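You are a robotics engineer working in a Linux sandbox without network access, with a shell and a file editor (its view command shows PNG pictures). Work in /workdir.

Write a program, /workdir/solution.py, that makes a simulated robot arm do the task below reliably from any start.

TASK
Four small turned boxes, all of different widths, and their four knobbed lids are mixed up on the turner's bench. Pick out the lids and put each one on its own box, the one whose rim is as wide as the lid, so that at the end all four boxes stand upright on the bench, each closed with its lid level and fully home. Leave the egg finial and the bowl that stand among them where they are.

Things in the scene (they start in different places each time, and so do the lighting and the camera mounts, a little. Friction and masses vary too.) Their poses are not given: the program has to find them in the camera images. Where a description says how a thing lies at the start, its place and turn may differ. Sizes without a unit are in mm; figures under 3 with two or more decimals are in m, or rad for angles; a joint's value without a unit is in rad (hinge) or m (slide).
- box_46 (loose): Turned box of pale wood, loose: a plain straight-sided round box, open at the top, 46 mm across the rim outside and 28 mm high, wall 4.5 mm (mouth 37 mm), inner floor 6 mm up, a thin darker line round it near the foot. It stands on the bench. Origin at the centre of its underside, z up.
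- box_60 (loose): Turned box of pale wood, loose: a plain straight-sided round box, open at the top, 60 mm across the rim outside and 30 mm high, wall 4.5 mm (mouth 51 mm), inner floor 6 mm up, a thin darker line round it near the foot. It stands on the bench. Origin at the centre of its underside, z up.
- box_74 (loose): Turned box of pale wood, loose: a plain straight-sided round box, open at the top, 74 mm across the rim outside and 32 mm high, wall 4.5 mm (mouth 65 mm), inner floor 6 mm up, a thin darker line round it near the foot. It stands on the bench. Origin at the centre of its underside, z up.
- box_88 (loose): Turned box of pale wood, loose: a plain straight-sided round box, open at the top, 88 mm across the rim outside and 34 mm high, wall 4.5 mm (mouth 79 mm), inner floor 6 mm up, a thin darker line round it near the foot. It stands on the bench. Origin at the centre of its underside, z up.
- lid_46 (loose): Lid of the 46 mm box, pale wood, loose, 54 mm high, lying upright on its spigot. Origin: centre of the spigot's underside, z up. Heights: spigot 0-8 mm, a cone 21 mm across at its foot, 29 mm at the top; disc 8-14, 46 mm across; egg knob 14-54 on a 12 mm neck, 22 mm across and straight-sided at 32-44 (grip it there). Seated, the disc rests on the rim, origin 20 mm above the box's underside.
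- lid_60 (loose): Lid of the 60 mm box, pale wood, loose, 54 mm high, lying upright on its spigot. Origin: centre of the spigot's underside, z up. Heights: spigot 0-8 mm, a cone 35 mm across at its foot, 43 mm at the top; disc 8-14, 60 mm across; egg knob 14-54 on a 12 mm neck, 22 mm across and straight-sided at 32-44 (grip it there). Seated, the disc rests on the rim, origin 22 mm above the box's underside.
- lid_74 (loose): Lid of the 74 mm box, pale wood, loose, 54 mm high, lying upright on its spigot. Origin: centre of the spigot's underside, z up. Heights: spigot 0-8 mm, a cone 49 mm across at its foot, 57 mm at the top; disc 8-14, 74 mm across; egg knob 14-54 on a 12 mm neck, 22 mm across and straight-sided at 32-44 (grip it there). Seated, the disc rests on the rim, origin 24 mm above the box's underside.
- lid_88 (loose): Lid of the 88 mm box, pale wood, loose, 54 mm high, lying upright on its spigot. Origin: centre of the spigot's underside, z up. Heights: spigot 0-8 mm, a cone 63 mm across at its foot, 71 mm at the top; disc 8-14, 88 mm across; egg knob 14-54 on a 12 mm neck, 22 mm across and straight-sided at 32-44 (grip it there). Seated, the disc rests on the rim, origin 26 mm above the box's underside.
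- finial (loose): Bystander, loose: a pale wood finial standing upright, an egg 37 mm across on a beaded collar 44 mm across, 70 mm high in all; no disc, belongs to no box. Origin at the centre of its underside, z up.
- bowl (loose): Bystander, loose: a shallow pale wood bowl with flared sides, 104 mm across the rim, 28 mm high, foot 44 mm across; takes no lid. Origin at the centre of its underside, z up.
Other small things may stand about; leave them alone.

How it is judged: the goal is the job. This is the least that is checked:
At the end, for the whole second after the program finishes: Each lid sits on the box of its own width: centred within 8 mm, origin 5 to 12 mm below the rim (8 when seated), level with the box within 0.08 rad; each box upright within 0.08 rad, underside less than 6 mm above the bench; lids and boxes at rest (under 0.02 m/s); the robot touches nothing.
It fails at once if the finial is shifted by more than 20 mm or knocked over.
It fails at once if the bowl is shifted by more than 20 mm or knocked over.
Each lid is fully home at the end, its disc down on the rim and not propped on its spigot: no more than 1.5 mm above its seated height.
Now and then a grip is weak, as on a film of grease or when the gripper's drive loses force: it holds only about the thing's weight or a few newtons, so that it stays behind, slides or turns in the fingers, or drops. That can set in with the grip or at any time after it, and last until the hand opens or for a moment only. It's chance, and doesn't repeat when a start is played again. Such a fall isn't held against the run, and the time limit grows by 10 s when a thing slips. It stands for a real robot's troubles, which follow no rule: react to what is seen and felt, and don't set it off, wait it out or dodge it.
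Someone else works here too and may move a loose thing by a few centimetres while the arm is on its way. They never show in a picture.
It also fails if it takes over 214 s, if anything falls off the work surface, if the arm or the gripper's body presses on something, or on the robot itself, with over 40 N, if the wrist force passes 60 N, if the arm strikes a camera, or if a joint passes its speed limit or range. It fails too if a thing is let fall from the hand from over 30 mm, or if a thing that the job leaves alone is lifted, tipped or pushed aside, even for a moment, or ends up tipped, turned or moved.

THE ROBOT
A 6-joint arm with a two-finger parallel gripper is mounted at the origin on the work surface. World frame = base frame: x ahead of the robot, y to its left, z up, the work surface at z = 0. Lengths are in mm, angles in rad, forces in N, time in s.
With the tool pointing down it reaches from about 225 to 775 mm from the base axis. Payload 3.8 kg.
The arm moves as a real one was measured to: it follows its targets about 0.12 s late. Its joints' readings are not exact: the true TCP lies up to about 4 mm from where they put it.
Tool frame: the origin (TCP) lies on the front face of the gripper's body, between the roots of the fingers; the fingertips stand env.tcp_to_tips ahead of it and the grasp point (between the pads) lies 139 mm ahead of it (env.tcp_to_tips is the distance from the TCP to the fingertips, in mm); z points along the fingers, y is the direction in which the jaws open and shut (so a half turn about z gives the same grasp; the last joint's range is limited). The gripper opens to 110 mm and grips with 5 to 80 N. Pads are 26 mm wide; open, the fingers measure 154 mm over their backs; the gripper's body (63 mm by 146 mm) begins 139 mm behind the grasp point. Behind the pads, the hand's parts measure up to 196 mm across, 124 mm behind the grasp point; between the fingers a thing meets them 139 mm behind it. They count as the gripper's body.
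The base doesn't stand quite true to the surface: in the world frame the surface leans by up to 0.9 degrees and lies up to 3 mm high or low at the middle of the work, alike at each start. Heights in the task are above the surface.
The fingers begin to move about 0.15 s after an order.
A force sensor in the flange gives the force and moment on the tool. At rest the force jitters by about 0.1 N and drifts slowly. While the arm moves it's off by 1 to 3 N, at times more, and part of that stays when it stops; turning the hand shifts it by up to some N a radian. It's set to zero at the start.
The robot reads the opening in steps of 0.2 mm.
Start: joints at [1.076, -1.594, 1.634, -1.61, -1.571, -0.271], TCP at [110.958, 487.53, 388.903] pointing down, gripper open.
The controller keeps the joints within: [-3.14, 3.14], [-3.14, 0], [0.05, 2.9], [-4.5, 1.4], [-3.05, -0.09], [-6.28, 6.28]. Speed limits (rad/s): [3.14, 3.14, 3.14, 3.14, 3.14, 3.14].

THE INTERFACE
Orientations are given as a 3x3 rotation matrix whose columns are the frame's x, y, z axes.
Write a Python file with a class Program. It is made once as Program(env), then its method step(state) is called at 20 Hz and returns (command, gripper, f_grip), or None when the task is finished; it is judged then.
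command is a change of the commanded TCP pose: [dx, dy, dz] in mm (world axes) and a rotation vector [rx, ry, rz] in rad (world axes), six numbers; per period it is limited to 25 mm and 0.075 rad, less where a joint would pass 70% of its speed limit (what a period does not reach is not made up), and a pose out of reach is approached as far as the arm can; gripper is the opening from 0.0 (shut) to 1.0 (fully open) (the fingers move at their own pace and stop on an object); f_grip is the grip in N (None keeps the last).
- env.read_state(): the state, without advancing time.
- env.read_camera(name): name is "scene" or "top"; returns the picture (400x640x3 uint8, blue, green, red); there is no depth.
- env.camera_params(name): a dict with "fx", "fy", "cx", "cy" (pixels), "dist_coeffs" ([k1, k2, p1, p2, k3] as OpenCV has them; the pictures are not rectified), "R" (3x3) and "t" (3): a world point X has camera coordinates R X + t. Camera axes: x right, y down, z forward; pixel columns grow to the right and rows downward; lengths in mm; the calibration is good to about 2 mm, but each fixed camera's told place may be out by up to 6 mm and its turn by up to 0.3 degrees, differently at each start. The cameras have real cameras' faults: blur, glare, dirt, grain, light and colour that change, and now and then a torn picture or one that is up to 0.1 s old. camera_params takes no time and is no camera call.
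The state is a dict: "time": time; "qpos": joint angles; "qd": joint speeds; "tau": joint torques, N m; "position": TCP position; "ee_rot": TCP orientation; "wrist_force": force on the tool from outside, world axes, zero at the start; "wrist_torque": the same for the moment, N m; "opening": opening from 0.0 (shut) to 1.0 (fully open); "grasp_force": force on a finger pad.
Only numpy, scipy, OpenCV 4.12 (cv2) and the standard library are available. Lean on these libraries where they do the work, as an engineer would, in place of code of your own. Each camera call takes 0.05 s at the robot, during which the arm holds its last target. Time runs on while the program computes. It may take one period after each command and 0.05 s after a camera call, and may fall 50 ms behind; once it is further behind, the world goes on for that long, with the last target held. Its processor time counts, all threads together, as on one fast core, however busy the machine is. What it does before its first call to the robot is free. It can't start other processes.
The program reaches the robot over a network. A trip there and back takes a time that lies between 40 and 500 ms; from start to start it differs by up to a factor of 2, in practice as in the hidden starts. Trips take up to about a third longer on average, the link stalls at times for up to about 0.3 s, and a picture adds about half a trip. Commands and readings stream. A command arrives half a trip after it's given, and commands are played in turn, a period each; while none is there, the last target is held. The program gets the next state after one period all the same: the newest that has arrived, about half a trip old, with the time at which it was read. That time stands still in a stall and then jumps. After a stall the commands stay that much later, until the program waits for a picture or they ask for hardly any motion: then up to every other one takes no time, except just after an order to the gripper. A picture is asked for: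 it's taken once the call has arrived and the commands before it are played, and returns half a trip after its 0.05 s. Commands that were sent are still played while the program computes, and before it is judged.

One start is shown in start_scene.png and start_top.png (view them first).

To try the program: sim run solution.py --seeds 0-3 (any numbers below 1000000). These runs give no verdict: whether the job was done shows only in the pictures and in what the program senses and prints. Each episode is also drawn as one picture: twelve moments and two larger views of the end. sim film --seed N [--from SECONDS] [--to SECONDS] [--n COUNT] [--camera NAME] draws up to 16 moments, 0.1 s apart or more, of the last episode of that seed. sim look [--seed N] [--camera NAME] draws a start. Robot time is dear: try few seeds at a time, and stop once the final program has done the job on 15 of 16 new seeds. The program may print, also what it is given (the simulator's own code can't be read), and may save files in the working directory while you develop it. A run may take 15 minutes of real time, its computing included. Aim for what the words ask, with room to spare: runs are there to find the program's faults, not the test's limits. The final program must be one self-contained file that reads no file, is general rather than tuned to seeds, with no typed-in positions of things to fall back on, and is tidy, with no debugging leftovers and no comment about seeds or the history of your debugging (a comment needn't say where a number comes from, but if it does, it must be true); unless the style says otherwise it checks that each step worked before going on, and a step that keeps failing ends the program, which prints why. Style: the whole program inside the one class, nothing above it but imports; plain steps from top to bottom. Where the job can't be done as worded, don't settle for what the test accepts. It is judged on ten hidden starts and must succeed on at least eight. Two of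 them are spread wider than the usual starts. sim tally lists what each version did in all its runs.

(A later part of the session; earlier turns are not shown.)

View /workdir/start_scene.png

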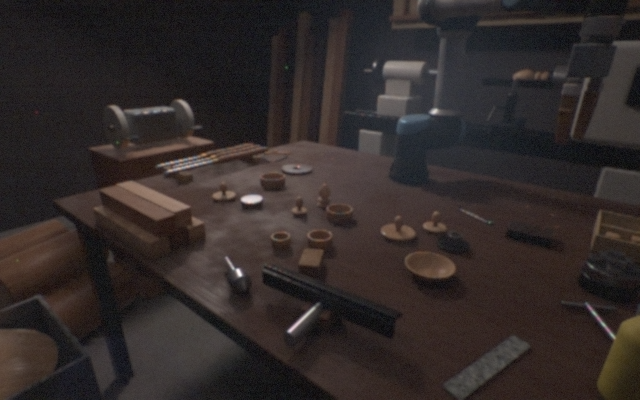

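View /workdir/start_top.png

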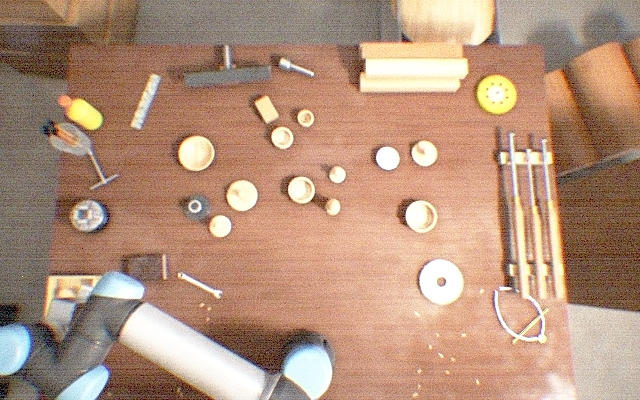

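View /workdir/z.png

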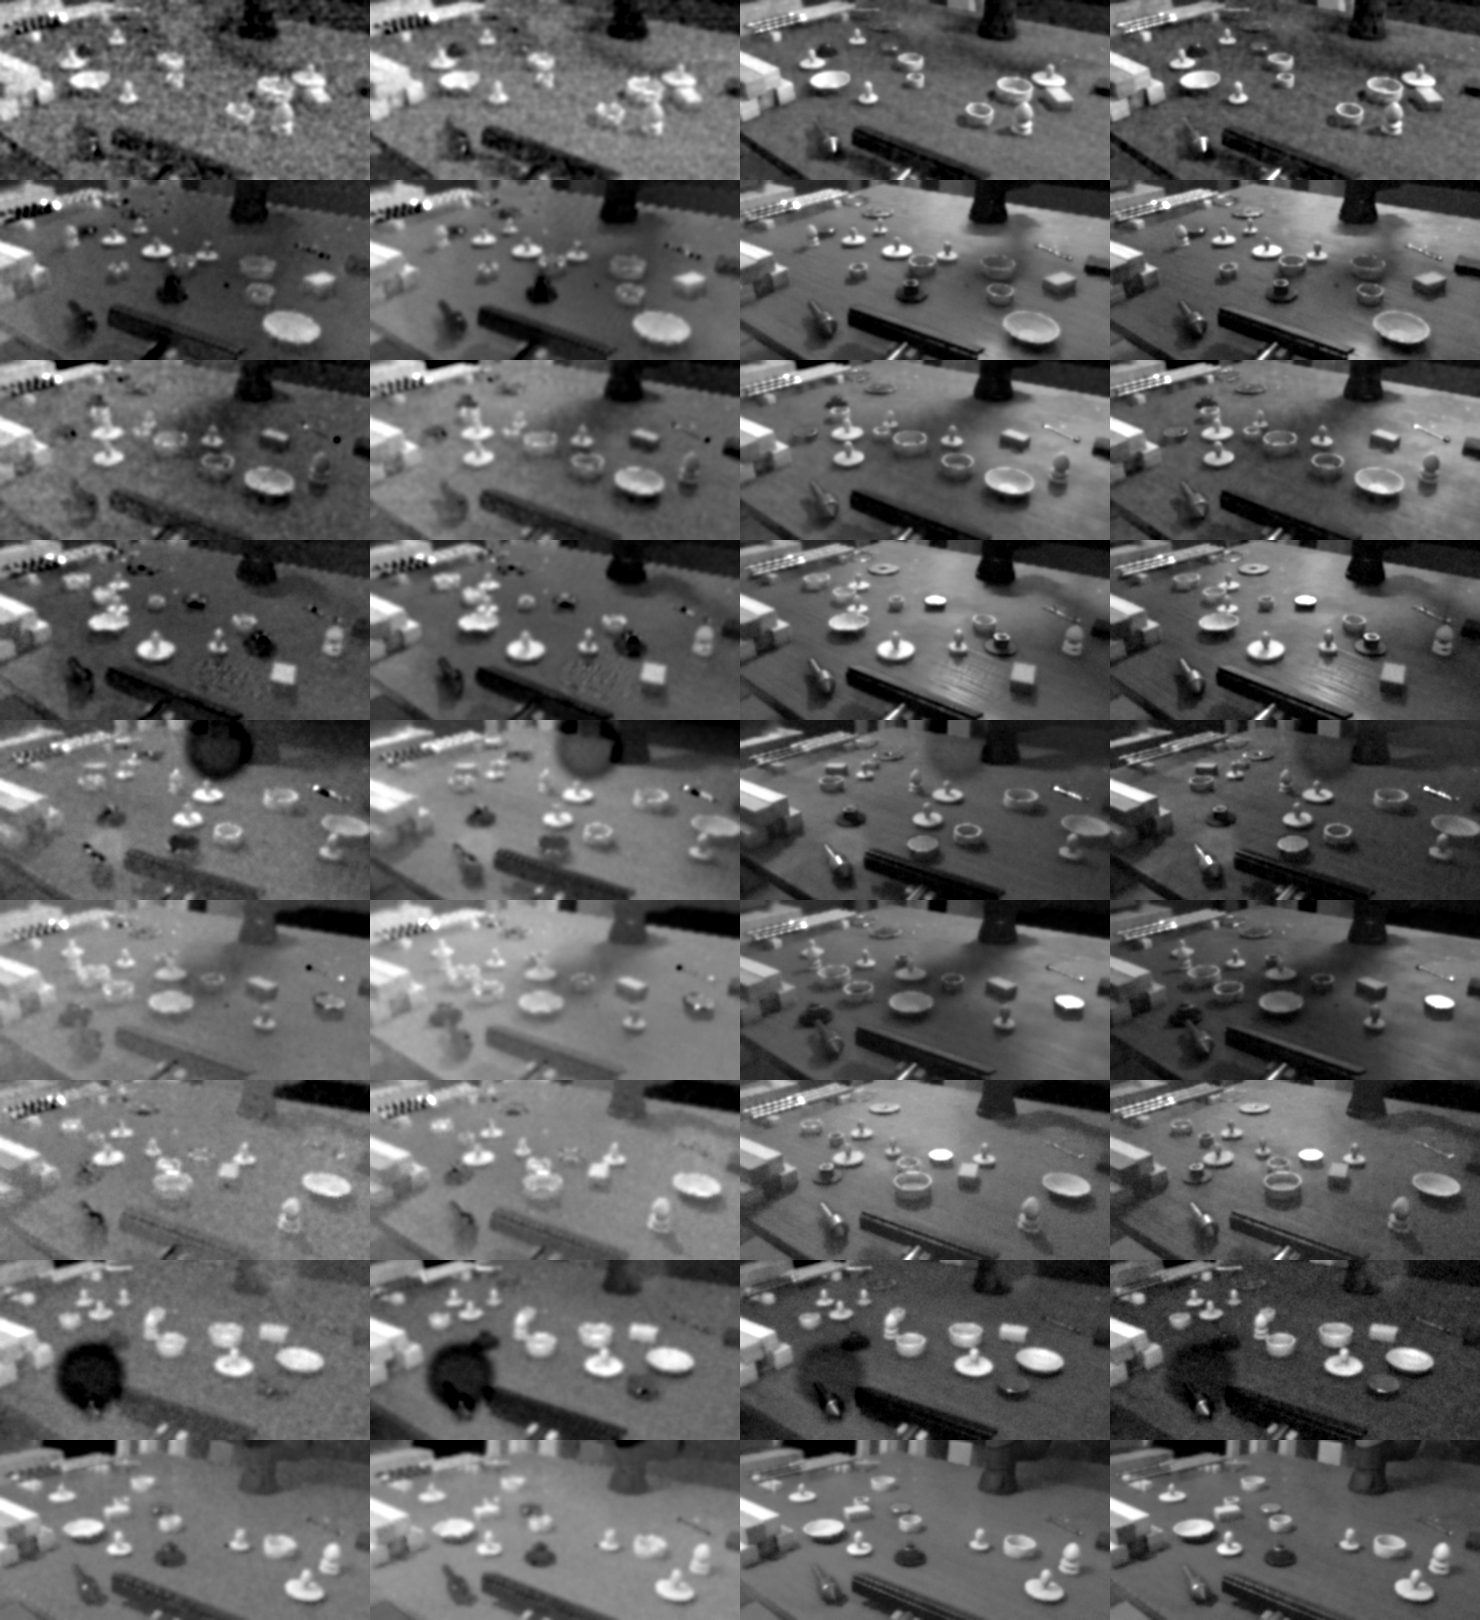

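```bash
cd /workdir; cat > vis.py <<'E'
import cv2, numpy as np
from scipy import ndimage, optimize
class V:
    HEIGHT={46:28,60:30,74:32,88:34}
    CHANNEL={'top':(-0.2,0.9,0.3),'scene':(-0.7,0.6,0.4)}
    GRID=3.0; TILE=27
    def __init__(s,par):
        s.cams={}
        for n,p in par.items():
            K=np.array([[p['fx'],0,p['cx']],[0,p['fy'],p['cy']],[0,0,1]])
            R,t=np.array(p['R']),np.array(p['t'])
            s.cams[n]=dict(K=K,dist=np.array(p['dist_coeffs'],float),R=R,t=t,rvec=cv2.Rodrigues(R)[0],eye=-R.T@t,shift=np.zeros((3,2)))
        s.shapes={'finial':[(0,0),(22,0),(22,7),(14,12),(19,18),(11,25),(17,34),(18.5,44),(16,56),(9,66),(0,70)],
                  'bowl':[(0,0),(22,0),(40,12),(52,27),(52,28),(48,28),(36,14),(20,6),(0,5)]}
        for d,h in s.HEIGHT.items():
            r=d/2
            knob=[(r,14),(6,14),(6,21),(11,31),(11,44),(7,51),(0,54)]
            s.shapes[f'box_{d}']=[(0,0),(r,0),(r,h),(r-4.5,h),(r-4.5,6),(0,6)]
            s.shapes[f'lid_{d}']=[(0,0),(r-12.5,0),(r-8.5,8),(r,8)]+knob
            s.shapes[f'closed_{d}']=[(0,0),(r,0)]+[(a,z+h-8) for a,z in knob]
        s.xs=np.arange(0,7*s.TILE)*s.GRID+240; s.ys=(np.arange(0,13*s.TILE)-6.5*s.TILE)*s.GRID
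        s.grid=np.stack(np.meshgrid(s.xs,s.ys,indexing='ij'),-1)
        s.tiles={}
    def project(s,cam,P):
        c=s.cams[cam]; P=np.asarray(P,float)
        q=P@c['R'].T+c['t']; q=q[...,:2]/q[...,2:]
        r2=(q*q).sum(-1,keepdims=True); k=c['dist']
        return q*(1+k[0]*r2+k[1]*r2*r2)*np.diag(c['K'])[:2]+c['K'][:2,2]
    def render(s,cam,shape,pos,axis=(0,0,1)):
        c=s.cams[cam]; prof=np.array(s.shapes[shape],float); axis=np.array(axis,float)
        side=np.cross(axis,[0.3,0.5,0.1]); side/=np.linalg.norm(side); side2=np.cross(axis,side)
        a=np.linspace(0,2*np.pi,16)[:,None,None]
        uv=s.project(cam,pos+prof[:,:1]*(np.cos(a)*side+np.sin(a)*side2)+prof[:,1:]*axis).reshape(-1,2)
        lo=np.floor(uv.min(0)).astype(int)-3; hi=np.ceil(uv.max(0)).astype(int)+4
        px=np.stack(np.meshgrid(*(np.arange(l,h,.5)-.25 for l,h in zip(lo,hi))),-1)
        d=cv2.undistortPoints(px.reshape(-1,1,2),c['K'],c['dist'])[:,0]
        d=np.c_[d,np.ones(len(d))]@c['R']
        o=c['eye']-pos
        oz,dz=o@axis,d@axis
        oo,od,dd=o@o-oz*oz,d@o-oz*dz,(d*d).sum(1)-dz*dz
        depth=np.full(len(d),np.inf); shade=np.zeros(len(d))
        for (r0,z0),(r1,z1) in zip(prof[:-1],prof[1:]):
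            if z0==z1: z1=z0+0.01
            k=(r1-r0)/(z1-z0); e=r0+k*(oz-z0)
            A,B,C=dd-(k*dz)**2,od-e*k*dz,oo-e*e
            with np.errstate(invalid='ignore',divide='ignore'):
                root=np.sqrt(B*B-A*C)
                for t in((-B+root)/A,(-B-root)/A):
                    z=oz+t*dz
                    hit=(t<depth)&((z-z0)*(z-z1)<=0)
                    depth[hit]=t[hit]
                    up=(r0-r1)/np.hypot(r1-r0,z1-z0)
                    inside=shape.startswith('box') and r0<prof[1,0]-1
                    shade[hit]=(s.SIDE[cam]+(1-s.SIDE[cam])*up)*(0.75 if inside else 1)
        im=cv2.resize(shade.reshape(px.shape[:2]).astype('f4'),tuple(hi-lo),interpolation=cv2.INTER_AREA)
        g=s.gradient(im,0.8)
        return g/np.linalg.norm(g,axis=2).sum(), s.project(cam,pos)-lo
    SIDE={'top':0.5,'scene':0.5}
    def gradient(s,im,sig):
        im=cv2.GaussianBlur(im,(0,0),sig)
        return np.dstack([cv2.Scharr(im,-1,1,0),cv2.Scharr(im,-1,0,1)])/32
    PAD=100
    def edges(s,cam,frames):
        im=np.mean(frames,0).astype('f4')@np.float32(s.CHANNEL[cam])
        g=s.gradient(im,0.8); m=np.linalg.norm(g,axis=2)
        floor=2.5*np.median(m[130:300,160:480])+0.3
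        g=g/np.hypot(m,floor)[...,None]
        return np.pad(g,((s.PAD,s.PAD),(s.PAD,s.PAD),(0,0))).astype('f4')
    def scores(s,cam,E,tpl,P,slack=0):
        g,anchor=tpl
        P=np.asarray(P,float)
        uv=s.project(cam,P)+s.basis(P)@s.cams[cam]['shift']-anchor+s.PAD
        uv=np.clip(uv,slack+3,np.array(E.shape[1::-1])-g.shape[1::-1]-slack-5)
        flat=uv.reshape(-1,2)
        lo=flat.min(0).astype(int)-2-slack; hi=flat.max(0).astype(int)+3+slack+g.shape[1::-1]
        m=cv2.matchTemplate(E[lo[1]:hi[1],lo[0]:hi[0]],g,cv2.TM_CCORR)
        if slack: m=ndimage.maximum_filter(m,2*slack+1)
        return cv2.remap(m,(uv-lo).astype('f4'),None,cv2.INTER_CUBIC,borderMode=cv2.BORDER_REPLICATE)
    def basis(s,P):
        return np.concatenate([np.ones_like(P[...,:1]),(P[...,:2]-[520,0])/400],-1)
    def dense(s,cam,E,shape,slack=0):
        out=np.zeros(s.grid.shape[:2],'f4'); T=s.TILE
        for i in range(0,len(s.xs),T):
            for j in range(0,len(s.ys),T):
                P=np.dstack([s.grid[i:i+T,j:j+T],np.zeros((T,T))])
                key=(cam,shape,i,j)
                if key not in s.tiles: s.tiles[key]=s.render(cam,shape,P[T//2,T//2])
                out[i:i+T,j:j+T]=s.scores(cam,E,s.tiles[key],P,slack)
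        return out
E
cat > t1.py <<'E'
import pickle,glob,time,sys,numpy as np,cv2
from scipy import ndimage
from vis import V
from multiprocessing import Pool
cv2.setNumThreads(1)
def go(f):
    d=pickle.load(open(f,'rb')); v=V(d['par'])
    E={c:v.edges(c,d[c][:2]) for c in v.cams}
    out=[f]; t=time.time()
    ims={c:cv2.resize(np.clip(np.mean(d[c],0)*(1 if c=='top' else 110/np.mean(d[c][0][150:300,200:450])),0,255).astype('uint8'),None,fx=2,fy=2) for c in v.cams}
    for sh in v.shapes:
        if sh.startswith('closed'): continue
        a=v.dense('top',E['top'],sh); b=v.dense('scene',E['scene'],sh,3); m=a+b
        pk=np.argwhere(m==ndimage.maximum_filter(m,15)); pk=sorted(map(tuple,pk),key=lambda p:-m[p])[:3]
        out.append(f'{sh:7s}'+' | '.join(f'{v.grid[p].round()} {a[p]:.2f}+{b[p]:.2f}' for p in pk)+f'  margin {m[pk[0]]-m[pk[1]]:.2f}')
        for c in v.cams:
            cv2.putText(ims[c],sh[0]+sh[-2:],tuple((2*v.project(c,[*v.grid[pk[0]],0])).astype(int)+[-14,24]),0,.5,(255,255,0) if c=='scene' else (255,0,0),1)
    out.append(str(time.time()-t))
    return '\n'.join(out),np.hstack([ims['top'][140:580,240:1040],ims['scene'][240:680,280:1080]])
with Pool(4) as p: R=p.map(go,sorted(glob.glob('data/s*.pkl')))
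for r in R: print(r[0])
for k in range(0,len(R),4): cv2.imwrite(f'o{k//4}.png',np.vstack([r[1] for r in R[k:k+4]]))
E
OMP_NUM_THREADS=1 python3 t1.py
```

```text
data/s000.pkl
finial [576. 338.] 0.82+0.45 | [690. -10.] 0.83+0.32 | [ 399. -338.] 0.47+0.55  margin 0.12
bowl   [ 699. -140.] 0.90+0.86 | [432. 260.] 0.45+0.54 | [399. 254.] 0.24+0.69  margin 0.77
box_46 [546.  26.] 0.80+0.52 | [462. -76.] 0.79+0.30 | [690. -10.] 0.79+0.27  margin 0.23
lid_46 [690. -10.] 0.92+0.82 | [ 405. -332.] 0.52+0.83 | [ 630. -284.] 0.43+0.66  margin 0.39
box_60 [597. 244.] 0.78+0.49 | [ 408. -338.] 0.78+0.44 | [ 633. -296.] 0.74+0.39  margin 0.04
lid_60 [ 408. -338.] 0.91+0.86 | [ 636. -296.] 0.52+0.79 | [ 399. -196.] 0.74+0.41  margin 0.45
box_74 [459. -58.] 0.91+0.45 | [303. 298.] 0.71+0.45 | [ 699. -160.] 0.57+0.42  margin 0.20
lid_74 [ 636. -296.] 0.93+0.88 | [303. 302.] 0.55+0.75 | [ 408. -338.] 0.45+0.74  margin 0.51
box_88 [438. 260.] 0.79+0.56 | [303. 302.] 0.70+0.44 | [393. 250.] 0.18+0.63  margin 0.21
lid_88 [303. 302.] 0.96+0.73 | [ 636. -296.] 0.33+0.82 | [ 705. -154.] 0.64+0.42  margin 0.54
4.485862731933594
data/s001.pkl
finial [ 618. -302.] 0.82+0.75 | [513.  94.] 0.86+0.42 | [636. -56.] 0.72+0.23  margin 0.30
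bowl   [ 375. -202.] 0.87+0.89 | [ 525. -296.] 0.20+0.69 | [426. 286.] 0.32+0.52  margin 0.86
box_46 [636. -56.] 0.76+0.69 | [ 618. -304.] 0.74+0.44 | [510.  94.] 0.84+0.28  margin 0.27
lid_46 [513.  94.] 0.85+0.77 | [ 618. -304.] 0.81+0.54 | [321. 364.] 0.45+0.69  margin 0.28
box_60 [ 330. -308.] 0.82+0.48 | [507. -32.] 0.60+0.60 | [597. 178.] 0.66+0.37  margin 0.10
lid_60 [312. 364.] 0.91+0.66 | [603. 176.] 0.41+0.79 | [ 534. -298.] 0.37+0.77  margin 0.38
box_74 [501. -22.] 0.87+0.56 | [ 513. -304.] 0.66+0.42 | [ 381. -214.] 0.49+0.53  margin 0.36
lid_74 [603. 178.] 0.84+0.87 | [ 519. -310.] 0.48+0.88 | [ 384. -220.] 0.47+0.62  margin 0.35
box_88 [426. 284.] 0.75+0.31 | [ 516. -308.] 0.63+0.44 | [ 384. -206.] 0.47+0.40  margin 0.00
lid_88 [ 516. -310.] 0.89+0.90 | [ 384. -214.] 0.61+0.63 | [603. 178.] 0.28+0.68  margin 0.55
4.464437484741211
data/s002.pkl
finial [444. 128.] 0.76+0.80 | [ 540. -164.] 0.84+0.51 | [588. 230.] 0.48+0.43  margin 0.21
bowl   [657. -82.] 0.86+0.88 | [ 423. -284.] 0.39+0.67 | [375. 232.] 0.26+0.67  margin 0.69
box_46 [471. -14.] 0.87+0.67 | [ 657. -224.] 0.66+0.66 | [ 405. -296.] 0.53+0.67  margin 0.21
lid_46 [ 537. -164.] 0.88+0.81 | [444. 124.] 0.68+0.58 | [588. 232.] 0.42+0.81  margin 0.42
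box_60 [ 564. -268.] 0.81+0.55 | [ 414. -298.] 0.66+0.64 | [ 657. -200.] 0.49+0.62  margin 0.06
lid_60 [585. 232.] 0.89+0.91 | [540.  64.] 0.43+0.78 | [ 414. -302.] 0.65+0.42  margin 0.59
box_74 [ 663. -206.] 0.81+0.58 | [ 423. -274.] 0.45+0.70 | [543.  70.] 0.75+0.38  margin 0.23
lid_74 [546.  70.] 0.89+0.88 | [369. 214.] 0.42+0.86 | [ 654. -100.] 0.55+0.61  margin 0.49
box_88 [ 423. -284.] 0.82+0.64 | [372. 220.] 0.73+0.42 | [654. -94.] 0.52+0.25  margin 0.32
lid_88 [372. 220.] 0.89+0.91 | [657. -94.] 0.64+0.64 | [ 426. -284.] 0.60+0.53  margin 0.52
4.437835931777954
data/s003.pkl
finial [474. 406.] 0.71+0.85 | [ 471. -128.] 0.87+0.61 | [ 384. -346.] 0.50+0.63  margin 0.08
bowl   [639. 380.] 0.82+0.90 | [603.  20.] 0.48+0.77 | [ 594. -206.] 0.23+0.74  margin 0.48
box_46 [480. 110.] 0.84+0.81 | [ 585. -332.] 0.53+0.80 | [ 471. -124.] 0.84+0.49  margin 0.32
lid_46 [ 471. -124.] 0.90+0.92 | [ 378. -344.] 0.47+0.91 | [531. 260.] 0.72+0.55  margin 0.43
box_60 [360. 224.] 0.80+0.71 | [582.   2.] 0.68+0.59 | [ 375. -352.] 0.76+0.49  margin 0.24
lid_60 [ 375. -352.] 0.93+0.92 | [702. -16.] 0.56+0.84 | [360. 226.] 0.76+0.53  margin 0.45
box_74 [540. 266.] 0.76+0.78 | [591.  22.] 0.43+0.75 | [ 585. -214.] 0.62+0.49  margin 0.36
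lid_74 [702. -20.] 0.93+0.92 | [ 585. -224.] 0.49+0.86 | [546. 272.] 0.71+0.50  margin 0.50
box_88 [594.  14.] 0.80+0.75 | [ 588. -214.] 0.68+0.41 | [645. 380.] 0.51+0.28  margin 0.46
lid_88 [ 588. -214.] 0.93+0.92 | [600.  14.] 0.70+0.54 | [633. 374.] 0.60+0.63  margin 0.61
4.3811633586883545
data/s004.pkl
finial [ 579. -332.] 0.79+0.49 | [ 366. -230.] 0.86+0.33 | [651. -58.] 0.77+0.13  margin 0.09
bowl   [651. 398.] 0.88+0.72 | [465. -64.] 0.16+0.66 | [ 465. -232.] 0.21+0.51  margin 0.78
box_46 [ 366. -226.] 0.85+0.31 | [648. -58.] 0.75+0.23 | [411. 392.] 0.54+0.39  margin 0.18
lid_46 [ 366. -226.] 0.89+0.64 | [ 483. -254.] 0.48+0.58 | [ 579. -334.] 0.75+0.30  margin 0.46
box_60 [420.  74.] 0.78+0.28 | [ 483. -236.] 0.66+0.39 | [558. 292.] 0.75+0.29  margin 0.02
lid_60 [423.  74.] 0.89+0.62 | [ 477. -236.] 0.48+0.70 | [492. -68.] 0.36+0.61  margin 0.32
box_74 [ 483. -236.] 0.67+0.40 | [528.  58.] 0.85+0.18 | [474. -64.] 0.60+0.40  margin 0.05
lid_74 [ 486. -236.] 0.89+0.78 | [483. -58.] 0.43+0.79 | [ 489. -376.] 0.74+0.22  margin 0.45
box_88 [474. -64.] 0.75+0.42 | [429. 230.] 0.76+0.19 | [657. 394.] 0.53+0.19  margin 0.22
lid_88 [477. -68.] 0.89+0.82 | [ 456. -260.] 0.19+0.76 | [435. 236.] 0.68+0.14  margin 0.76
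4.238108396530151
data/s005.pkl
finial [459. 422.] 0.81+0.52 | [555.  22.] 0.85+0.45 | [474. 334.] 0.49+0.44  margin 0.03
bowl   [666. 130.] 0.87+0.85 | [573. 280.] 0.47+0.53 | [522. 182.] 0.33+0.49  margin 0.72
box_46 [ 552. -154.] 0.84+0.56 | [555.  22.] 0.81+0.28 | [ 645. -122.] 0.55+0.52  margin 0.31
lid_46 [555.  22.] 0.86+0.73 | [ 423. -272.] 0.45+0.71 | [ 390. -280.] 0.44+0.67  margin 0.44
box_60 [ 642. -106.] 0.84+0.58 | [ 549. -274.] 0.51+0.63 | [465. 338.] 0.73+0.37  margin 0.28
lid_60 [465. 338.] 0.87+0.83 | [ 402. -284.] 0.43+0.81 | [ 735. -140.] 0.72+0.31  margin 0.46
box_74 [ 546. -260.] 0.83+0.62 | [ 405. -274.] 0.75+0.45 | [567. 284.] 0.39+0.53  margin 0.25
lid_74 [ 405. -278.] 0.89+0.83 | [468. 344.] 0.46+0.71 | [531. 166.] 0.42+0.73  margin 0.55
box_88 [573. 280.] 0.79+0.54 | [519. 170.] 0.70+0.34 | [669. 124.] 0.47+0.33  margin 0.30
lid_88 [522. 172.] 0.87+0.86 | [672. 118.] 0.54+0.57 | [ 405. -278.] 0.39+0.70  margin 0.62
4.546013355255127
data/s006.pkl
finial [ 474. -116.] 0.82+0.33 | [552. -80.] 0.73+0.21 | [450.  98.] 0.43+0.45  margin 0.21
bowl   [579. 308.] 0.84+0.78 | [552.  14.] 0.31+0.68 | [ 597. -158.] 0.25+0.63  margin 0.64
box_46 [549. -80.] 0.82+0.36 | [ 471. -116.] 0.84+0.27 | [354. 242.] 0.58+0.39  margin 0.08
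lid_46 [ 471. -116.] 0.84+0.69 | [552. -80.] 0.75+0.42 | [447.  94.] 0.47+0.68  margin 0.35
box_60 [ 513. -286.] 0.77+0.55 | [459.  94.] 0.78+0.38 | [693. -56.] 0.61+0.40  margin 0.17
lid_60 [459.  94.] 0.86+0.81 | [687. -58.] 0.51+0.68 | [ 585. -188.] 0.38+0.63  margin 0.49
box_74 [579. 182.] 0.79+0.49 | [693. -56.] 0.64+0.38 | [ 591. -170.] 0.58+0.37  margin 0.26
lid_74 [696. -58.] 0.83+0.85 | [ 588. -170.] 0.40+0.81 | [456.  94.] 0.30+0.74  margin 0.46
box_88 [552.  22.] 0.79+0.58 | [ 594. -170.] 0.65+0.28 | [588. 304.] 0.44+0.23  margin 0.44
lid_88 [ 594. -170.] 0.85+0.85 | [696. -52.] 0.35+0.75 | [555.  22.] 0.69+0.31  margin 0.59
4.347673177719116
data/s007.pkl
finial [417. 344.] 0.84+0.78 | [ 645. -134.] 0.75+0.37 | [468. 410.] 0.70+0.35  margin 0.50
bowl   [ 375. -230.] 0.91+0.90 | [546. 256.] 0.36+0.66 | [399. 194.] 0.24+0.67  margin 0.80
box_46 [453.  92.] 0.83+0.73 | [ 513. -232.] 0.59+0.59 | [465. 416.] 0.70+0.41  margin 0.38
lid_46 [ 645. -134.] 0.93+0.86 | [420. -68.] 0.46+0.82 | [465. 412.] 0.76+0.48  margin 0.51
box_60 [597. 106.] 0.80+0.69 | [426. -64.] 0.82+0.36 | [531. 254.] 0.66+0.46  margin 0.30
lid_60 [426. -64.] 0.93+0.84 | [534. 250.] 0.77+0.52 | [552. -10.] 0.48+0.80  margin 0.48
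box_74 [480. 416.] 0.71+0.67 | [ 357. -232.] 0.58+0.58 | [540. 260.] 0.55+0.55  margin 0.22
lid_74 [555.  -8.] 0.93+0.88 | [399. 184.] 0.52+0.75 | [483. 422.] 0.72+0.50  margin 0.54
box_88 [546. 250.] 0.77+0.69 | [399. 182.] 0.78+0.40 | [ 363. -236.] 0.58+0.38  margin 0.27
lid_88 [399. 182.] 0.94+0.86 | [ 363. -238.] 0.63+0.64 | [555. 256.] 0.72+0.46  margin 0.53
4.3565802574157715
data/s008.pkl
finial [378. 244.] 0.87+0.50 | [468.  16.] 0.93+0.31 | [ 513. -460.] 0.67+0.44  margin 0.13
bowl   [465. 392.] 0.87+0.85 | [618. 106.] 0.48+0.69 | [ 258. -350.] 0.15+0.78  margin 0.56
box_46 [531. -58.] 0.89+0.26 | [465.  16.] 0.87+0.27 | [ 519. -458.] 0.59+0.45  margin 0.01
lid_46 [465.  16.] 0.87+0.58 | [ 513. -460.] 0.49+0.65 | [378. 244.] 0.80+0.30  margin 0.32
box_60 [474. 178.] 0.89+0.38 | [ 519. -460.] 0.63+0.47 | [ 357. -376.] 0.59+0.44  margin 0.17
lid_60 [ 522. -460.] 0.92+0.75 | [564. 316.] 0.77+0.49 | [ 366. -376.] 0.46+0.60  margin 0.42
box_74 [ 657. -178.] 0.86+0.37 | [ 423. -266.] 0.66+0.49 | [ 357. -380.] 0.65+0.48  margin 0.07
lid_74 [ 357. -380.] 0.90+0.65 | [ 522. -464.] 0.44+0.72 | [ 426. -268.] 0.45+0.69  margin 0.40
box_88 [615. 106.] 0.91+0.33 | [ 426. -268.] 0.75+0.48 | [ 357. -388.] 0.33+0.49  margin 0.01
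lid_88 [ 426. -268.] 0.92+0.71 | [474. 406.] 0.65+0.46 | [ 405. -304.] 0.20+0.72  margin 0.52
4.468560218811035
data/s009.pkl
finial [ 564. -296.] 0.71+0.72 | [678. -52.] 0.64+0.34 | [ 492. -274.] 0.62+0.32  margin 0.46
bowl   [567. -80.] 0.73+0.87 | [624.  70.] 0.31+0.61 | [447. 244.] 0.27+0.63  margin 0.67
box_46 [ 492. -274.] 0.72+0.38 | [ 564. -296.] 0.66+0.37 | [ 561. -112.] 0.29+0.66  margin 0.07
lid_46 [678. -52.] 0.69+0.77 | [ 600. -172.] 0.37+0.78 | [ 564. -296.] 0.65+0.49  margin 0.31
box_60 [ 423. -356.] 0.73+0.48 | [ 603. -182.] 0.67+0.31 | [ 561. -104.] 0.28+0.59  margin 0.22
lid_60 [ 606. -184.] 0.73+0.86 | [438. -16.] 0.32+0.80 | [ 423. -358.] 0.60+0.34  margin 0.47
box_74 [573. 242.] 0.65+0.49 | [441.  -8.] 0.67+0.46 | [561. -98.] 0.29+0.54  margin 0.01
lid_74 [444.  -8.] 0.68+0.85 | [633.  68.] 0.33+0.78 | [ 609. -182.] 0.39+0.71  margin 0.43
box_88 [450. 236.] 0.58+0.55 | [621.  62.] 0.57+0.37 | [561. -88.] 0.36+0.35  margin 0.19
lid_88 [624.  62.] 0.71+0.89 | [444.  -2.] 0.24+0.74 | [564. -92.] 0.34+0.60  margin 0.63
4.5219690799713135
data/s010.pkl
finial [ 378. -260.] 0.85+0.56 | [ 534. -424.] 0.83+0.56 | [600. 100.] 0.54+0.55  margin 0.02
bowl   [ 474. -224.] 0.84+0.87 | [ 672. -200.] 0.48+0.66 | [ 393. -382.] 0.19+0.67  margin 0.57
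box_46 [522.  32.] 0.80+0.66 | [ 534. -424.] 0.77+0.47 | [ 378. -256.] 0.77+0.34  margin 0.22
lid_46 [ 534. -424.] 0.87+0.87 | [597.  98.] 0.47+0.77 | [ 378. -260.] 0.77+0.35  margin 0.50
box_60 [537. 352.] 0.82+0.64 | [606.  92.] 0.77+0.39 | [ 684. -208.] 0.67+0.39  margin 0.31
lid_60 [606.  92.] 0.93+0.89 | [618. 298.] 0.77+0.50 | [537. -98.] 0.41+0.84  margin 0.55
box_74 [372. 332.] 0.77+0.47 | [ 405. -386.] 0.68+0.51 | [ 540. -100.] 0.80+0.37  margin 0.05
lid_74 [ 540. -100.] 0.92+0.90 | [ 405. -388.] 0.46+0.88 | [606.  94.] 0.42+0.79  margin 0.48
box_88 [ 672. -196.] 0.84+0.55 | [ 405. -388.] 0.62+0.47 | [ 468. -232.] 0.37+0.32  margin 0.30
lid_88 [ 408. -388.] 0.92+0.86 | [ 483. -238.] 0.58+0.61 | [ 678. -200.] 0.74+0.42  margin 0.59
4.565032005310059
data/s011.pkl
finial [402. 404.] 0.87+0.66 | [564. 188.] 0.75+0.37 | [588. 358.] 0.57+0.37  margin 0.40
bowl   [651. -94.] 0.80+0.65 | [ 483. -448.] 0.37+0.72 | [ 441. -496.] 0.05+0.72  margin 0.37
box_46 [588. 358.] 0.59+0.53 | [564. 188.] 0.75+0.26 | [399. 404.] 0.63+0.37  margin 0.11
lid_46 [564. 188.] 0.83+0.65 | [402. 404.] 0.81+0.42 | [ 546. -170.] 0.40+0.64  margin 0.25
box_60 [420. 178.] 0.84+0.28 | [ 501. -442.] 0.40+0.58 | [ 552. -164.] 0.72+0.24  margin 0.14
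lid_60 [ 555. -166.] 0.77+0.73 | [423. 182.] 0.71+0.22 | [ 528. -266.] 0.54+0.38  margin 0.57
box_74 [ 513. -268.] 0.74+0.37 | [ 498. -446.] 0.40+0.50 | [660.  76.] 0.50+0.38  margin 0.21
lid_74 [675.  80.] 0.43+0.75 | [378. -14.] 0.50+0.52 | [ 411. -314.] 0.20+0.71  margin 0.16
box_88 [ 483. -448.] 0.53+0.56 | [663.  80.] 0.58+0.34 | [ 441. -512.] 0.09+0.55  margin 0.16
lid_88 [666.  80.] 0.83+0.84 | [ 489. -454.] 0.53+0.35 | [ 648. -104.] 0.32+0.57  margin 0.78
4.455251455307007
data/s012.pkl
finial [ 372. -256.] 0.60+0.54 | [ 651. -170.] 0.46+0.54 | [ 447. -350.] 0.45+0.53  margin 0.14
bowl   [612. 406.] 0.83+0.85 | [465. 308.] 0.32+0.63 | [ 561. -286.] 0.25+0.53  margin 0.73
box_46 [ 636. -368.] 0.51+0.75 | [633. -38.] 0.84+0.41 | [489.  26.] 0.74+0.25  margin 0.02
lid_46 [357. 446.] 0.82+0.75 | [ 447. -352.] 0.44+0.69 | [ 633. -374.] 0.58+0.51  margin 0.45
box_60 [522. 188.] 0.79+0.66 | [ 642. -356.] 0.42+0.57 | [ 447. -352.] 0.63+0.35  margin 0.46
lid_60 [ 447. -352.] 0.90+0.75 | [ 549. -274.] 0.49+0.65 | [ 657. -158.] 0.67+0.42  margin 0.51
box_74 [492.  10.] 0.81+0.43 | [ 549. -274.] 0.64+0.40 | [456. 302.] 0.48+0.46  margin 0.21
lid_74 [ 552. -274.] 0.90+0.75 | [615. 238.] 0.52+0.77 | [603. 428.] 0.63+0.54  margin 0.36
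box_88 [459. 310.] 0.82+0.57 | [618. 232.] 0.57+0.24 | [ 558. -284.] 0.30+0.35  margin 0.59
lid_88 [618. 236.] 0.88+0.91 | [609. 424.] 0.61+0.46 | [462. 314.] 0.65+0.30  margin 0.71
4.430098295211792
data/s013.pkl
finial [ 513. -374.] 0.57+0.54 | [450. 430.] 0.45+0.61 | [ 528. -112.] 0.65+0.24  margin 0.06
bowl   [ 633. -364.] 0.88+0.90 | [ 603. -392.] 0.21+0.90 | [645. 196.] 0.43+0.62  margin 0.68
box_46 [ 525. -116.] 0.82+0.68 | [ 399. -202.] 0.45+0.78 | [360. 338.] 0.65+0.41  margin 0.28
lid_46 [504. 374.] 0.82+0.81 | [ 507. -374.] 0.59+0.87 | [633. 188.] 0.47+0.61  margin 0.17
box_60 [ 405. -206.] 0.81+0.72 | [ 624. -386.] 0.53+0.69 | [645. 182.] 0.65+0.43  margin 0.30
lid_60 [ 510. -380.] 0.89+0.89 | [588.  20.] 0.44+0.83 | [642. 184.] 0.66+0.45  margin 0.51
box_74 [366. 350.] 0.69+0.54 | [ 624. -380.] 0.58+0.65 | [645. 202.] 0.50+0.64  margin 0.00
lid_74 [588.  16.] 0.89+0.90 | [432. 148.] 0.48+0.79 | [ 627. -386.] 0.66+0.59  margin 0.52
box_88 [648. 196.] 0.76+0.53 | [435. 154.] 0.67+0.39 | [ 630. -376.] 0.46+0.49  margin 0.22
lid_88 [432. 154.] 0.87+0.77 | [ 633. -382.] 0.62+0.60 | [588.  22.] 0.36+0.72  margin 0.43
4.288290500640869
data/s014.pkl
finial [588. 398.] 0.74+0.69 | [663. 184.] 0.72+0.35 | [ 666. -110.] 0.50+0.45  margin 0.36
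bowl   [402. 230.] 0.83+0.84 | [ 528. -316.] 0.32+0.68 | [ 408. -274.] 0.30+0.56  margin 0.67
box_46 [ 630. -176.] 0.62+0.56 | [ 666. -106.] 0.54+0.62 | [483. 112.] 0.67+0.40  margin 0.03
lid_46 [663. 184.] 0.88+0.79 | [ 507. -146.] 0.44+0.77 | [ 666. -110.] 0.57+0.62  margin 0.46
box_60 [534. 202.] 0.76+0.53 | [ 510. -142.] 0.68+0.38 | [381. 230.] 0.48+0.58  margin 0.24
lid_60 [ 513. -142.] 0.85+0.85 | [396. 356.] 0.45+0.70 | [ 387. -266.] 0.70+0.37  margin 0.55
box_74 [495. 106.] 0.80+0.56 | [ 390. -272.] 0.50+0.54 | [ 513. -316.] 0.51+0.53  margin 0.32
lid_74 [393. 356.] 0.85+0.84 | [ 510. -316.] 0.46+0.86 | [501. 106.] 0.70+0.46  margin 0.38
box_88 [ 402. -268.] 0.74+0.50 | [ 516. -316.] 0.49+0.45 | [390. 232.] 0.44+0.36  margin 0.30
lid_88 [ 519. -316.] 0.79+0.87 | [393. 242.] 0.51+0.55 | [ 405. -272.] 0.64+0.36  margin 0.59
4.53797173500061
data/s015.pkl
finial [444. 322.] 0.81+0.64 | [711. 116.] 0.81+0.45 | [ 522. -244.] 0.50+0.41  margin 0.19
bowl   [582. 500.] 0.90+0.84 | [576. 296.] 0.47+0.46 | [ 354. -298.] 0.17+0.69  margin 0.81
box_46 [ 459. -400.] 0.66+0.48 | [ 567. -158.] 0.76+0.37 | [ 690. -124.] 0.56+0.57  margin 0.01
lid_46 [711. 116.] 0.90+0.78 | [ 522. -244.] 0.52+0.79 | [444. 322.] 0.72+0.50  margin 0.38
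box_60 [531. -64.] 0.79+0.49 | [ 462. -416.] 0.54+0.60 | [567. 308.] 0.68+0.41  margin 0.14
lid_60 [ 522. -244.] 0.91+0.82 | [510.  58.] 0.48+0.77 | [ 327. -296.] 0.41+0.73  margin 0.48
box_74 [ 468. -410.] 0.76+0.56 | [510.  52.] 0.76+0.36 | [ 339. -296.] 0.67+0.44  margin 0.20
lid_74 [510.  52.] 0.91+0.84 | [ 339. -298.] 0.55+0.85 | [ 474. -416.] 0.74+0.44  margin 0.35
box_88 [576. 296.] 0.76+0.41 | [ 342. -296.] 0.60+0.41 | [ 474. -418.] 0.33+0.45  margin 0.16
lid_88 [ 342. -298.] 0.90+0.86 | [573. 512.] 0.64+0.50 | [582. 298.] 0.68+0.31  margin 0.63
4.4493088722229
data/s016.pkl
finial [438. -82.] 0.71+0.31 | [546. 400.] 0.72+0.26 | [ 564. -308.] 0.57+0.29  margin 0.04
bowl   [435. 404.] 0.84+0.67 | [366. 218.] 0.35+0.47 | [ 483. -418.] 0.24+0.58  margin 0.68
box_46 [ 342. -350.] 0.66+0.43 | [ 450. -412.] 0.56+0.53 | [ 567. -304.] 0.58+0.32  margin 0.00
lid_46 [549. 404.] 0.75+0.59 | [ 450. -412.] 0.57+0.55 | [ 342. -352.] 0.62+0.47  margin 0.22
box_60 [615. 196.] 0.80+0.48 | [582.  68.] 0.58+0.42 | [708. 140.] 0.74+0.21  margin 0.28
lid_60 [ 432. -304.] 0.83+0.64 | [711. 142.] 0.74+0.40 | [588.  76.] 0.39+0.69  margin 0.32
box_74 [588.  68.] 0.68+0.40 | [426.  26.] 0.54+0.52 | [ 570. -316.] 0.77+0.12  margin 0.02
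lid_74 [588.  68.] 0.85+0.78 | [426.  34.] 0.43+0.72 | [714. 142.] 0.69+0.37  margin 0.48
box_88 [360. 218.] 0.81+0.43 | [426.  26.] 0.75+0.46 | [429. 412.] 0.41+0.22  margin 0.03
lid_88 [429.  26.] 0.86+0.82 | [438. 422.] 0.61+0.39 | [363. 220.] 0.62+0.33  margin 0.69
4.615446329116821
data/s017.pkl
finial [ 702. -124.] 0.73+0.71 | [408. 244.] 0.76+0.39 | [ 597. -196.] 0.76+0.27  margin 0.28
bowl   [435.  82.] 0.87+0.81 | [ 483. -148.] 0.28+0.60 | [ 588. -286.] 0.20+0.54  margin 0.80
box_46 [ 594. -196.] 0.87+0.44 | [ 573. -314.] 0.49+0.65 | [405. 244.] 0.70+0.37  margin 0.18
lid_46 [408. 244.] 0.79+0.73 | [ 702. -122.] 0.73+0.48 | [ 597. -196.] 0.75+0.45  margin 0.30
box_60 [ 570. -298.] 0.83+0.54 | [594. -98.] 0.54+0.61 | [585. 326.] 0.65+0.37  margin 0.22
lid_60 [585. 326.] 0.90+0.75 | [519. 152.] 0.46+0.73 | [ 573. -302.] 0.69+0.44  margin 0.46
box_74 [591. -82.] 0.81+0.49 | [ 486. -164.] 0.54+0.54 | [426. 346.] 0.64+0.43  margin 0.22
lid_74 [516. 154.] 0.85+0.84 | [432. 350.] 0.51+0.73 | [594. -82.] 0.70+0.44  margin 0.45
box_88 [ 483. -148.] 0.84+0.51 | [426. 350.] 0.59+0.39 | [438.  70.] 0.54+0.38  margin 0.37
lid_88 [429. 352.] 0.90+0.83 | [438.  70.] 0.56+0.60 | [ 486. -148.] 0.68+0.22  margin 0.57
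4.5295188426971436
data/s018.pkl
finial [ 612. -316.] 0.77+0.37 | [588. 296.] 0.69+0.25 | [ 501. -208.] 0.42+0.44  margin 0.21
bowl   [654.  92.] 0.87+0.80 | [ 645. -184.] 0.39+0.42 | [ 717. -368.] 0.22+0.40  margin 0.85
box_46 [588. 296.] 0.67+0.33 | [429. 206.] 0.54+0.37 | [ 429. -112.] 0.83+-0.02  margin 0.09
lid_46 [588. 296.] 0.84+0.54 | [ 513. -190.] 0.38+0.67 | [ 612. -316.] 0.73+0.30  margin 0.32
box_60 [486. 104.] 0.82+0.24 | [ 504. -200.] 0.71+0.32 | [423. 386.] 0.64+0.31  margin 0.03
lid_60 [ 507. -200.] 0.75+0.73 | [426. 388.] 0.57+0.64 | [ 543. -428.] 0.42+0.63  margin 0.28
box_74 [678. -56.] 0.75+0.40 | [ 537. -416.] 0.54+0.42 | [486. -34.] 0.60+0.23  margin 0.19
lid_74 [ 540. -418.] 0.80+0.69 | [489. -28.] 0.44+0.69 | [426. 388.] 0.61+0.45  margin 0.37
box_88 [ 645. -184.] 0.72+0.33 | [489. -34.] 0.72+0.19 | [654.  98.] 0.42+0.26  margin 0.13
lid_88 [492. -34.] 0.88+0.68 | [669.  88.] 0.51+0.40 | [ 651. -188.] 0.63+0.19  margin 0.65
4.40941309928894
data/s019.pkl
finial [ 588. -322.] 0.79+0.53 | [540. 208.] 0.82+0.43 | [471. 470.] 0.65+0.50  margin 0.06
bowl   [429. 368.] 0.91+0.88 | [ 468. -322.] 0.31+0.76 | [ 501. -434.] 0.28+0.67  margin 0.72
box_46 [ 441. -118.] 0.86+0.47 | [ 642. -104.] 0.64+0.61 | [540. 208.] 0.79+0.25  margin 0.09
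lid_46 [540. 212.] 0.89+0.84 | [471. 470.] 0.64+0.72 | [ 642. -104.] 0.68+0.42  margin 0.38
box_60 [684.  16.] 0.83+0.48 | [513.  20.] 0.63+0.42 | [609. 110.] 0.82+0.18  margin 0.25
lid_60 [471. 472.] 0.93+0.87 | [519.  32.] 0.55+0.78 | [ 498. -428.] 0.66+0.40  margin 0.47
box_74 [447.  98.] 0.87+0.54 | [ 474. -308.] 0.73+0.42 | [513.  20.] 0.70+0.43  margin 0.26
lid_74 [516.  22.] 0.93+0.89 | [ 477. -310.] 0.61+0.79 | [417. 382.] 0.65+0.55  margin 0.43
box_88 [ 501. -434.] 0.73+0.32 | [ 474. -310.] 0.61+0.40 | [435. 368.] 0.49+0.29  margin 0.05
lid_88 [ 477. -310.] 0.94+0.86 | [423. 382.] 0.72+0.43 | [ 444. -352.] 0.26+0.86  margin 0.65
4.497272729873657
data/s020.pkl
finial [630. 358.] 0.84+0.45 | [519. -92.] 0.86+0.32 | [402. 154.] 0.50+0.41  margin 0.11
bowl   [456. 376.] 0.87+0.81 | [654.  86.] 0.48+0.43 | [ 627. -154.] 0.30+0.55  margin 0.76
box_46 [513. 158.] 0.60+0.48 | [630. 358.] 0.73+0.24 | [516. -92.] 0.80+0.17  margin 0.11
lid_46 [516. -92.] 0.84+0.55 | [402. 152.] 0.49+0.61 | [ 540. -430.] 0.60+0.43  margin 0.29
box_60 [579.  10.] 0.83+0.48 | [411. 146.] 0.80+0.34 | [477.  50.] 0.86+0.25  margin 0.17
lid_60 [411. 148.] 0.86+0.69 | [477.  50.] 0.71+0.61 | [ 549. -436.] 0.65+0.37  margin 0.23
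box_74 [ 621. -164.] 0.60+0.46 | [ 534. -440.] 0.76+0.29 | [ 462. -272.] 0.69+0.32  margin 0.02
lid_74 [ 465. -272.] 0.87+0.60 | [480.  50.] 0.72+0.55 | [ 630. -160.] 0.48+0.67  margin 0.20
box_88 [654.  86.] 0.83+0.42 | [ 621. -166.] 0.67+0.36 | [450. 380.] 0.36+0.24  margin 0.22
lid_88 [ 624. -166.] 0.90+0.77 | [465. 392.] 0.60+0.37 | [ 537. -446.] 0.52+0.24  margin 0.70
4.368421316146851
data/s021.pkl
finial [555. -44.] 0.70+0.64 | [ 405. -286.] 0.81+0.42 | [ 474. -404.] 0.58+0.54  margin 0.11
bowl   [495. 346.] 0.86+0.82 | [459. 142.] 0.29+0.57 | [459. 338.] 0.00+0.81  margin 0.82
box_46 [ 444. -110.] 0.87+0.58 | [ 624. -310.] 0.58+0.64 | [375. 226.] 0.60+0.54  margin 0.23
lid_46 [ 402. -286.] 0.83+0.76 | [ 486. -392.] 0.46+0.84 | [ 444. -110.] 0.76+0.42  margin 0.29
box_60 [ 627. -298.] 0.77+0.69 | [447. 130.] 0.65+0.45 | [ 480. -400.] 0.67+0.37  margin 0.36
lid_60 [ 480. -400.] 0.93+0.83 | [ 522. -278.] 0.46+0.79 | [579.  44.] 0.66+0.49  margin 0.51
box_74 [588.  46.] 0.80+0.53 | [450. 134.] 0.53+0.55 | [ 525. -272.] 0.70+0.29  margin 0.24
lid_74 [ 528. -272.] 0.91+0.82 | [573. 224.] 0.45+0.81 | [594.  50.] 0.69+0.45  margin 0.47
box_88 [462. 136.] 0.82+0.53 | [579. 220.] 0.63+0.21 | [489. 352.] 0.46+0.21  margin 0.51
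lid_88 [579. 220.] 0.91+0.79 | [465. 140.] 0.71+0.36 | [ 534. -274.] 0.37+0.70  margin 0.62
4.533896207809448
data/s022.pkl
finial [405.  70.] 0.69+0.86 | [537. -50.] 0.80+0.50 | [ 588. -328.] 0.64+0.61  margin 0.24
bowl   [711. -10.] 0.89+0.91 | [ 600. -176.] 0.37+0.80 | [ 459. -128.] 0.20+0.72  margin 0.63
box_46 [408. 386.] 0.75+0.69 | [654. 130.] 0.66+0.56 | [ 588. -328.] 0.60+0.58  margin 0.21
lid_46 [534. -52.] 0.88+0.85 | [ 423. -254.] 0.43+0.92 | [ 564. -334.] 0.59+0.66  margin 0.38
box_60 [ 525. -416.] 0.79+0.57 | [ 585. -184.] 0.69+0.65 | [ 429. -248.] 0.75+0.48  margin 0.03
lid_60 [ 429. -248.] 0.92+0.92 | [453. 284.] 0.43+0.86 | [ 588. -184.] 0.74+0.52  margin 0.55
box_74 [666. 136.] 0.76+0.67 | [ 597. -188.] 0.56+0.71 | [453. 278.] 0.70+0.40  margin 0.17
lid_74 [453. 280.] 0.91+0.91 | [ 444. -142.] 0.48+0.82 | [675. 142.] 0.70+0.49  margin 0.52
box_88 [ 597. -176.] 0.78+0.75 | [ 450. -136.] 0.74+0.45 | [714. -10.] 0.49+0.27  margin 0.34
lid_88 [ 450. -136.] 0.92+0.87 | [ 606. -176.] 0.72+0.53 | [708. -22.] 0.55+0.60  margin 0.53
4.492969512939453
data/s023.pkl
finial [462. 394.] 0.83+0.76 | [495. 184.] 0.86+0.41 | [705. -28.] 0.56+0.51  margin 0.32
bowl   [ 708. -164.] 0.88+0.88 | [ 576. -448.] 0.25+0.67 | [ 294. -338.] 0.22+0.69  margin 0.84
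box_46 [ 486. -248.] 0.77+0.70 | [504. -20.] 0.55+0.63 | [ 549. -190.] 0.65+0.51  margin 0.28
lid_46 [495. 184.] 0.87+0.83 | [705. -28.] 0.51+0.72 | [ 492. -248.] 0.71+0.48  margin 0.47
box_60 [ 282. -322.] 0.77+0.63 | [516. -26.] 0.79+0.57 | [444. 278.] 0.57+0.62  margin 0.04
lid_60 [705. -32.] 0.92+0.86 | [585. 380.] 0.53+0.74 | [ 552. -196.] 0.50+0.64  margin 0.49
box_74 [453. 272.] 0.80+0.63 | [ 282. -328.] 0.54+0.72 | [ 561. -446.] 0.69+0.54  margin 0.16
lid_74 [585. 380.] 0.90+0.83 | [ 564. -452.] 0.63+0.87 | [ 552. -206.] 0.46+0.74  margin 0.24
box_88 [ 294. -328.] 0.78+0.66 | [ 564. -448.] 0.50+0.51 | [ 708. -170.] 0.53+0.26  margin 0.42
lid_88 [ 567. -448.] 0.93+0.89 | [ 297. -334.] 0.72+0.51 | [ 699. -160.] 0.60+0.62  margin 0.59
4.393160820007324
```

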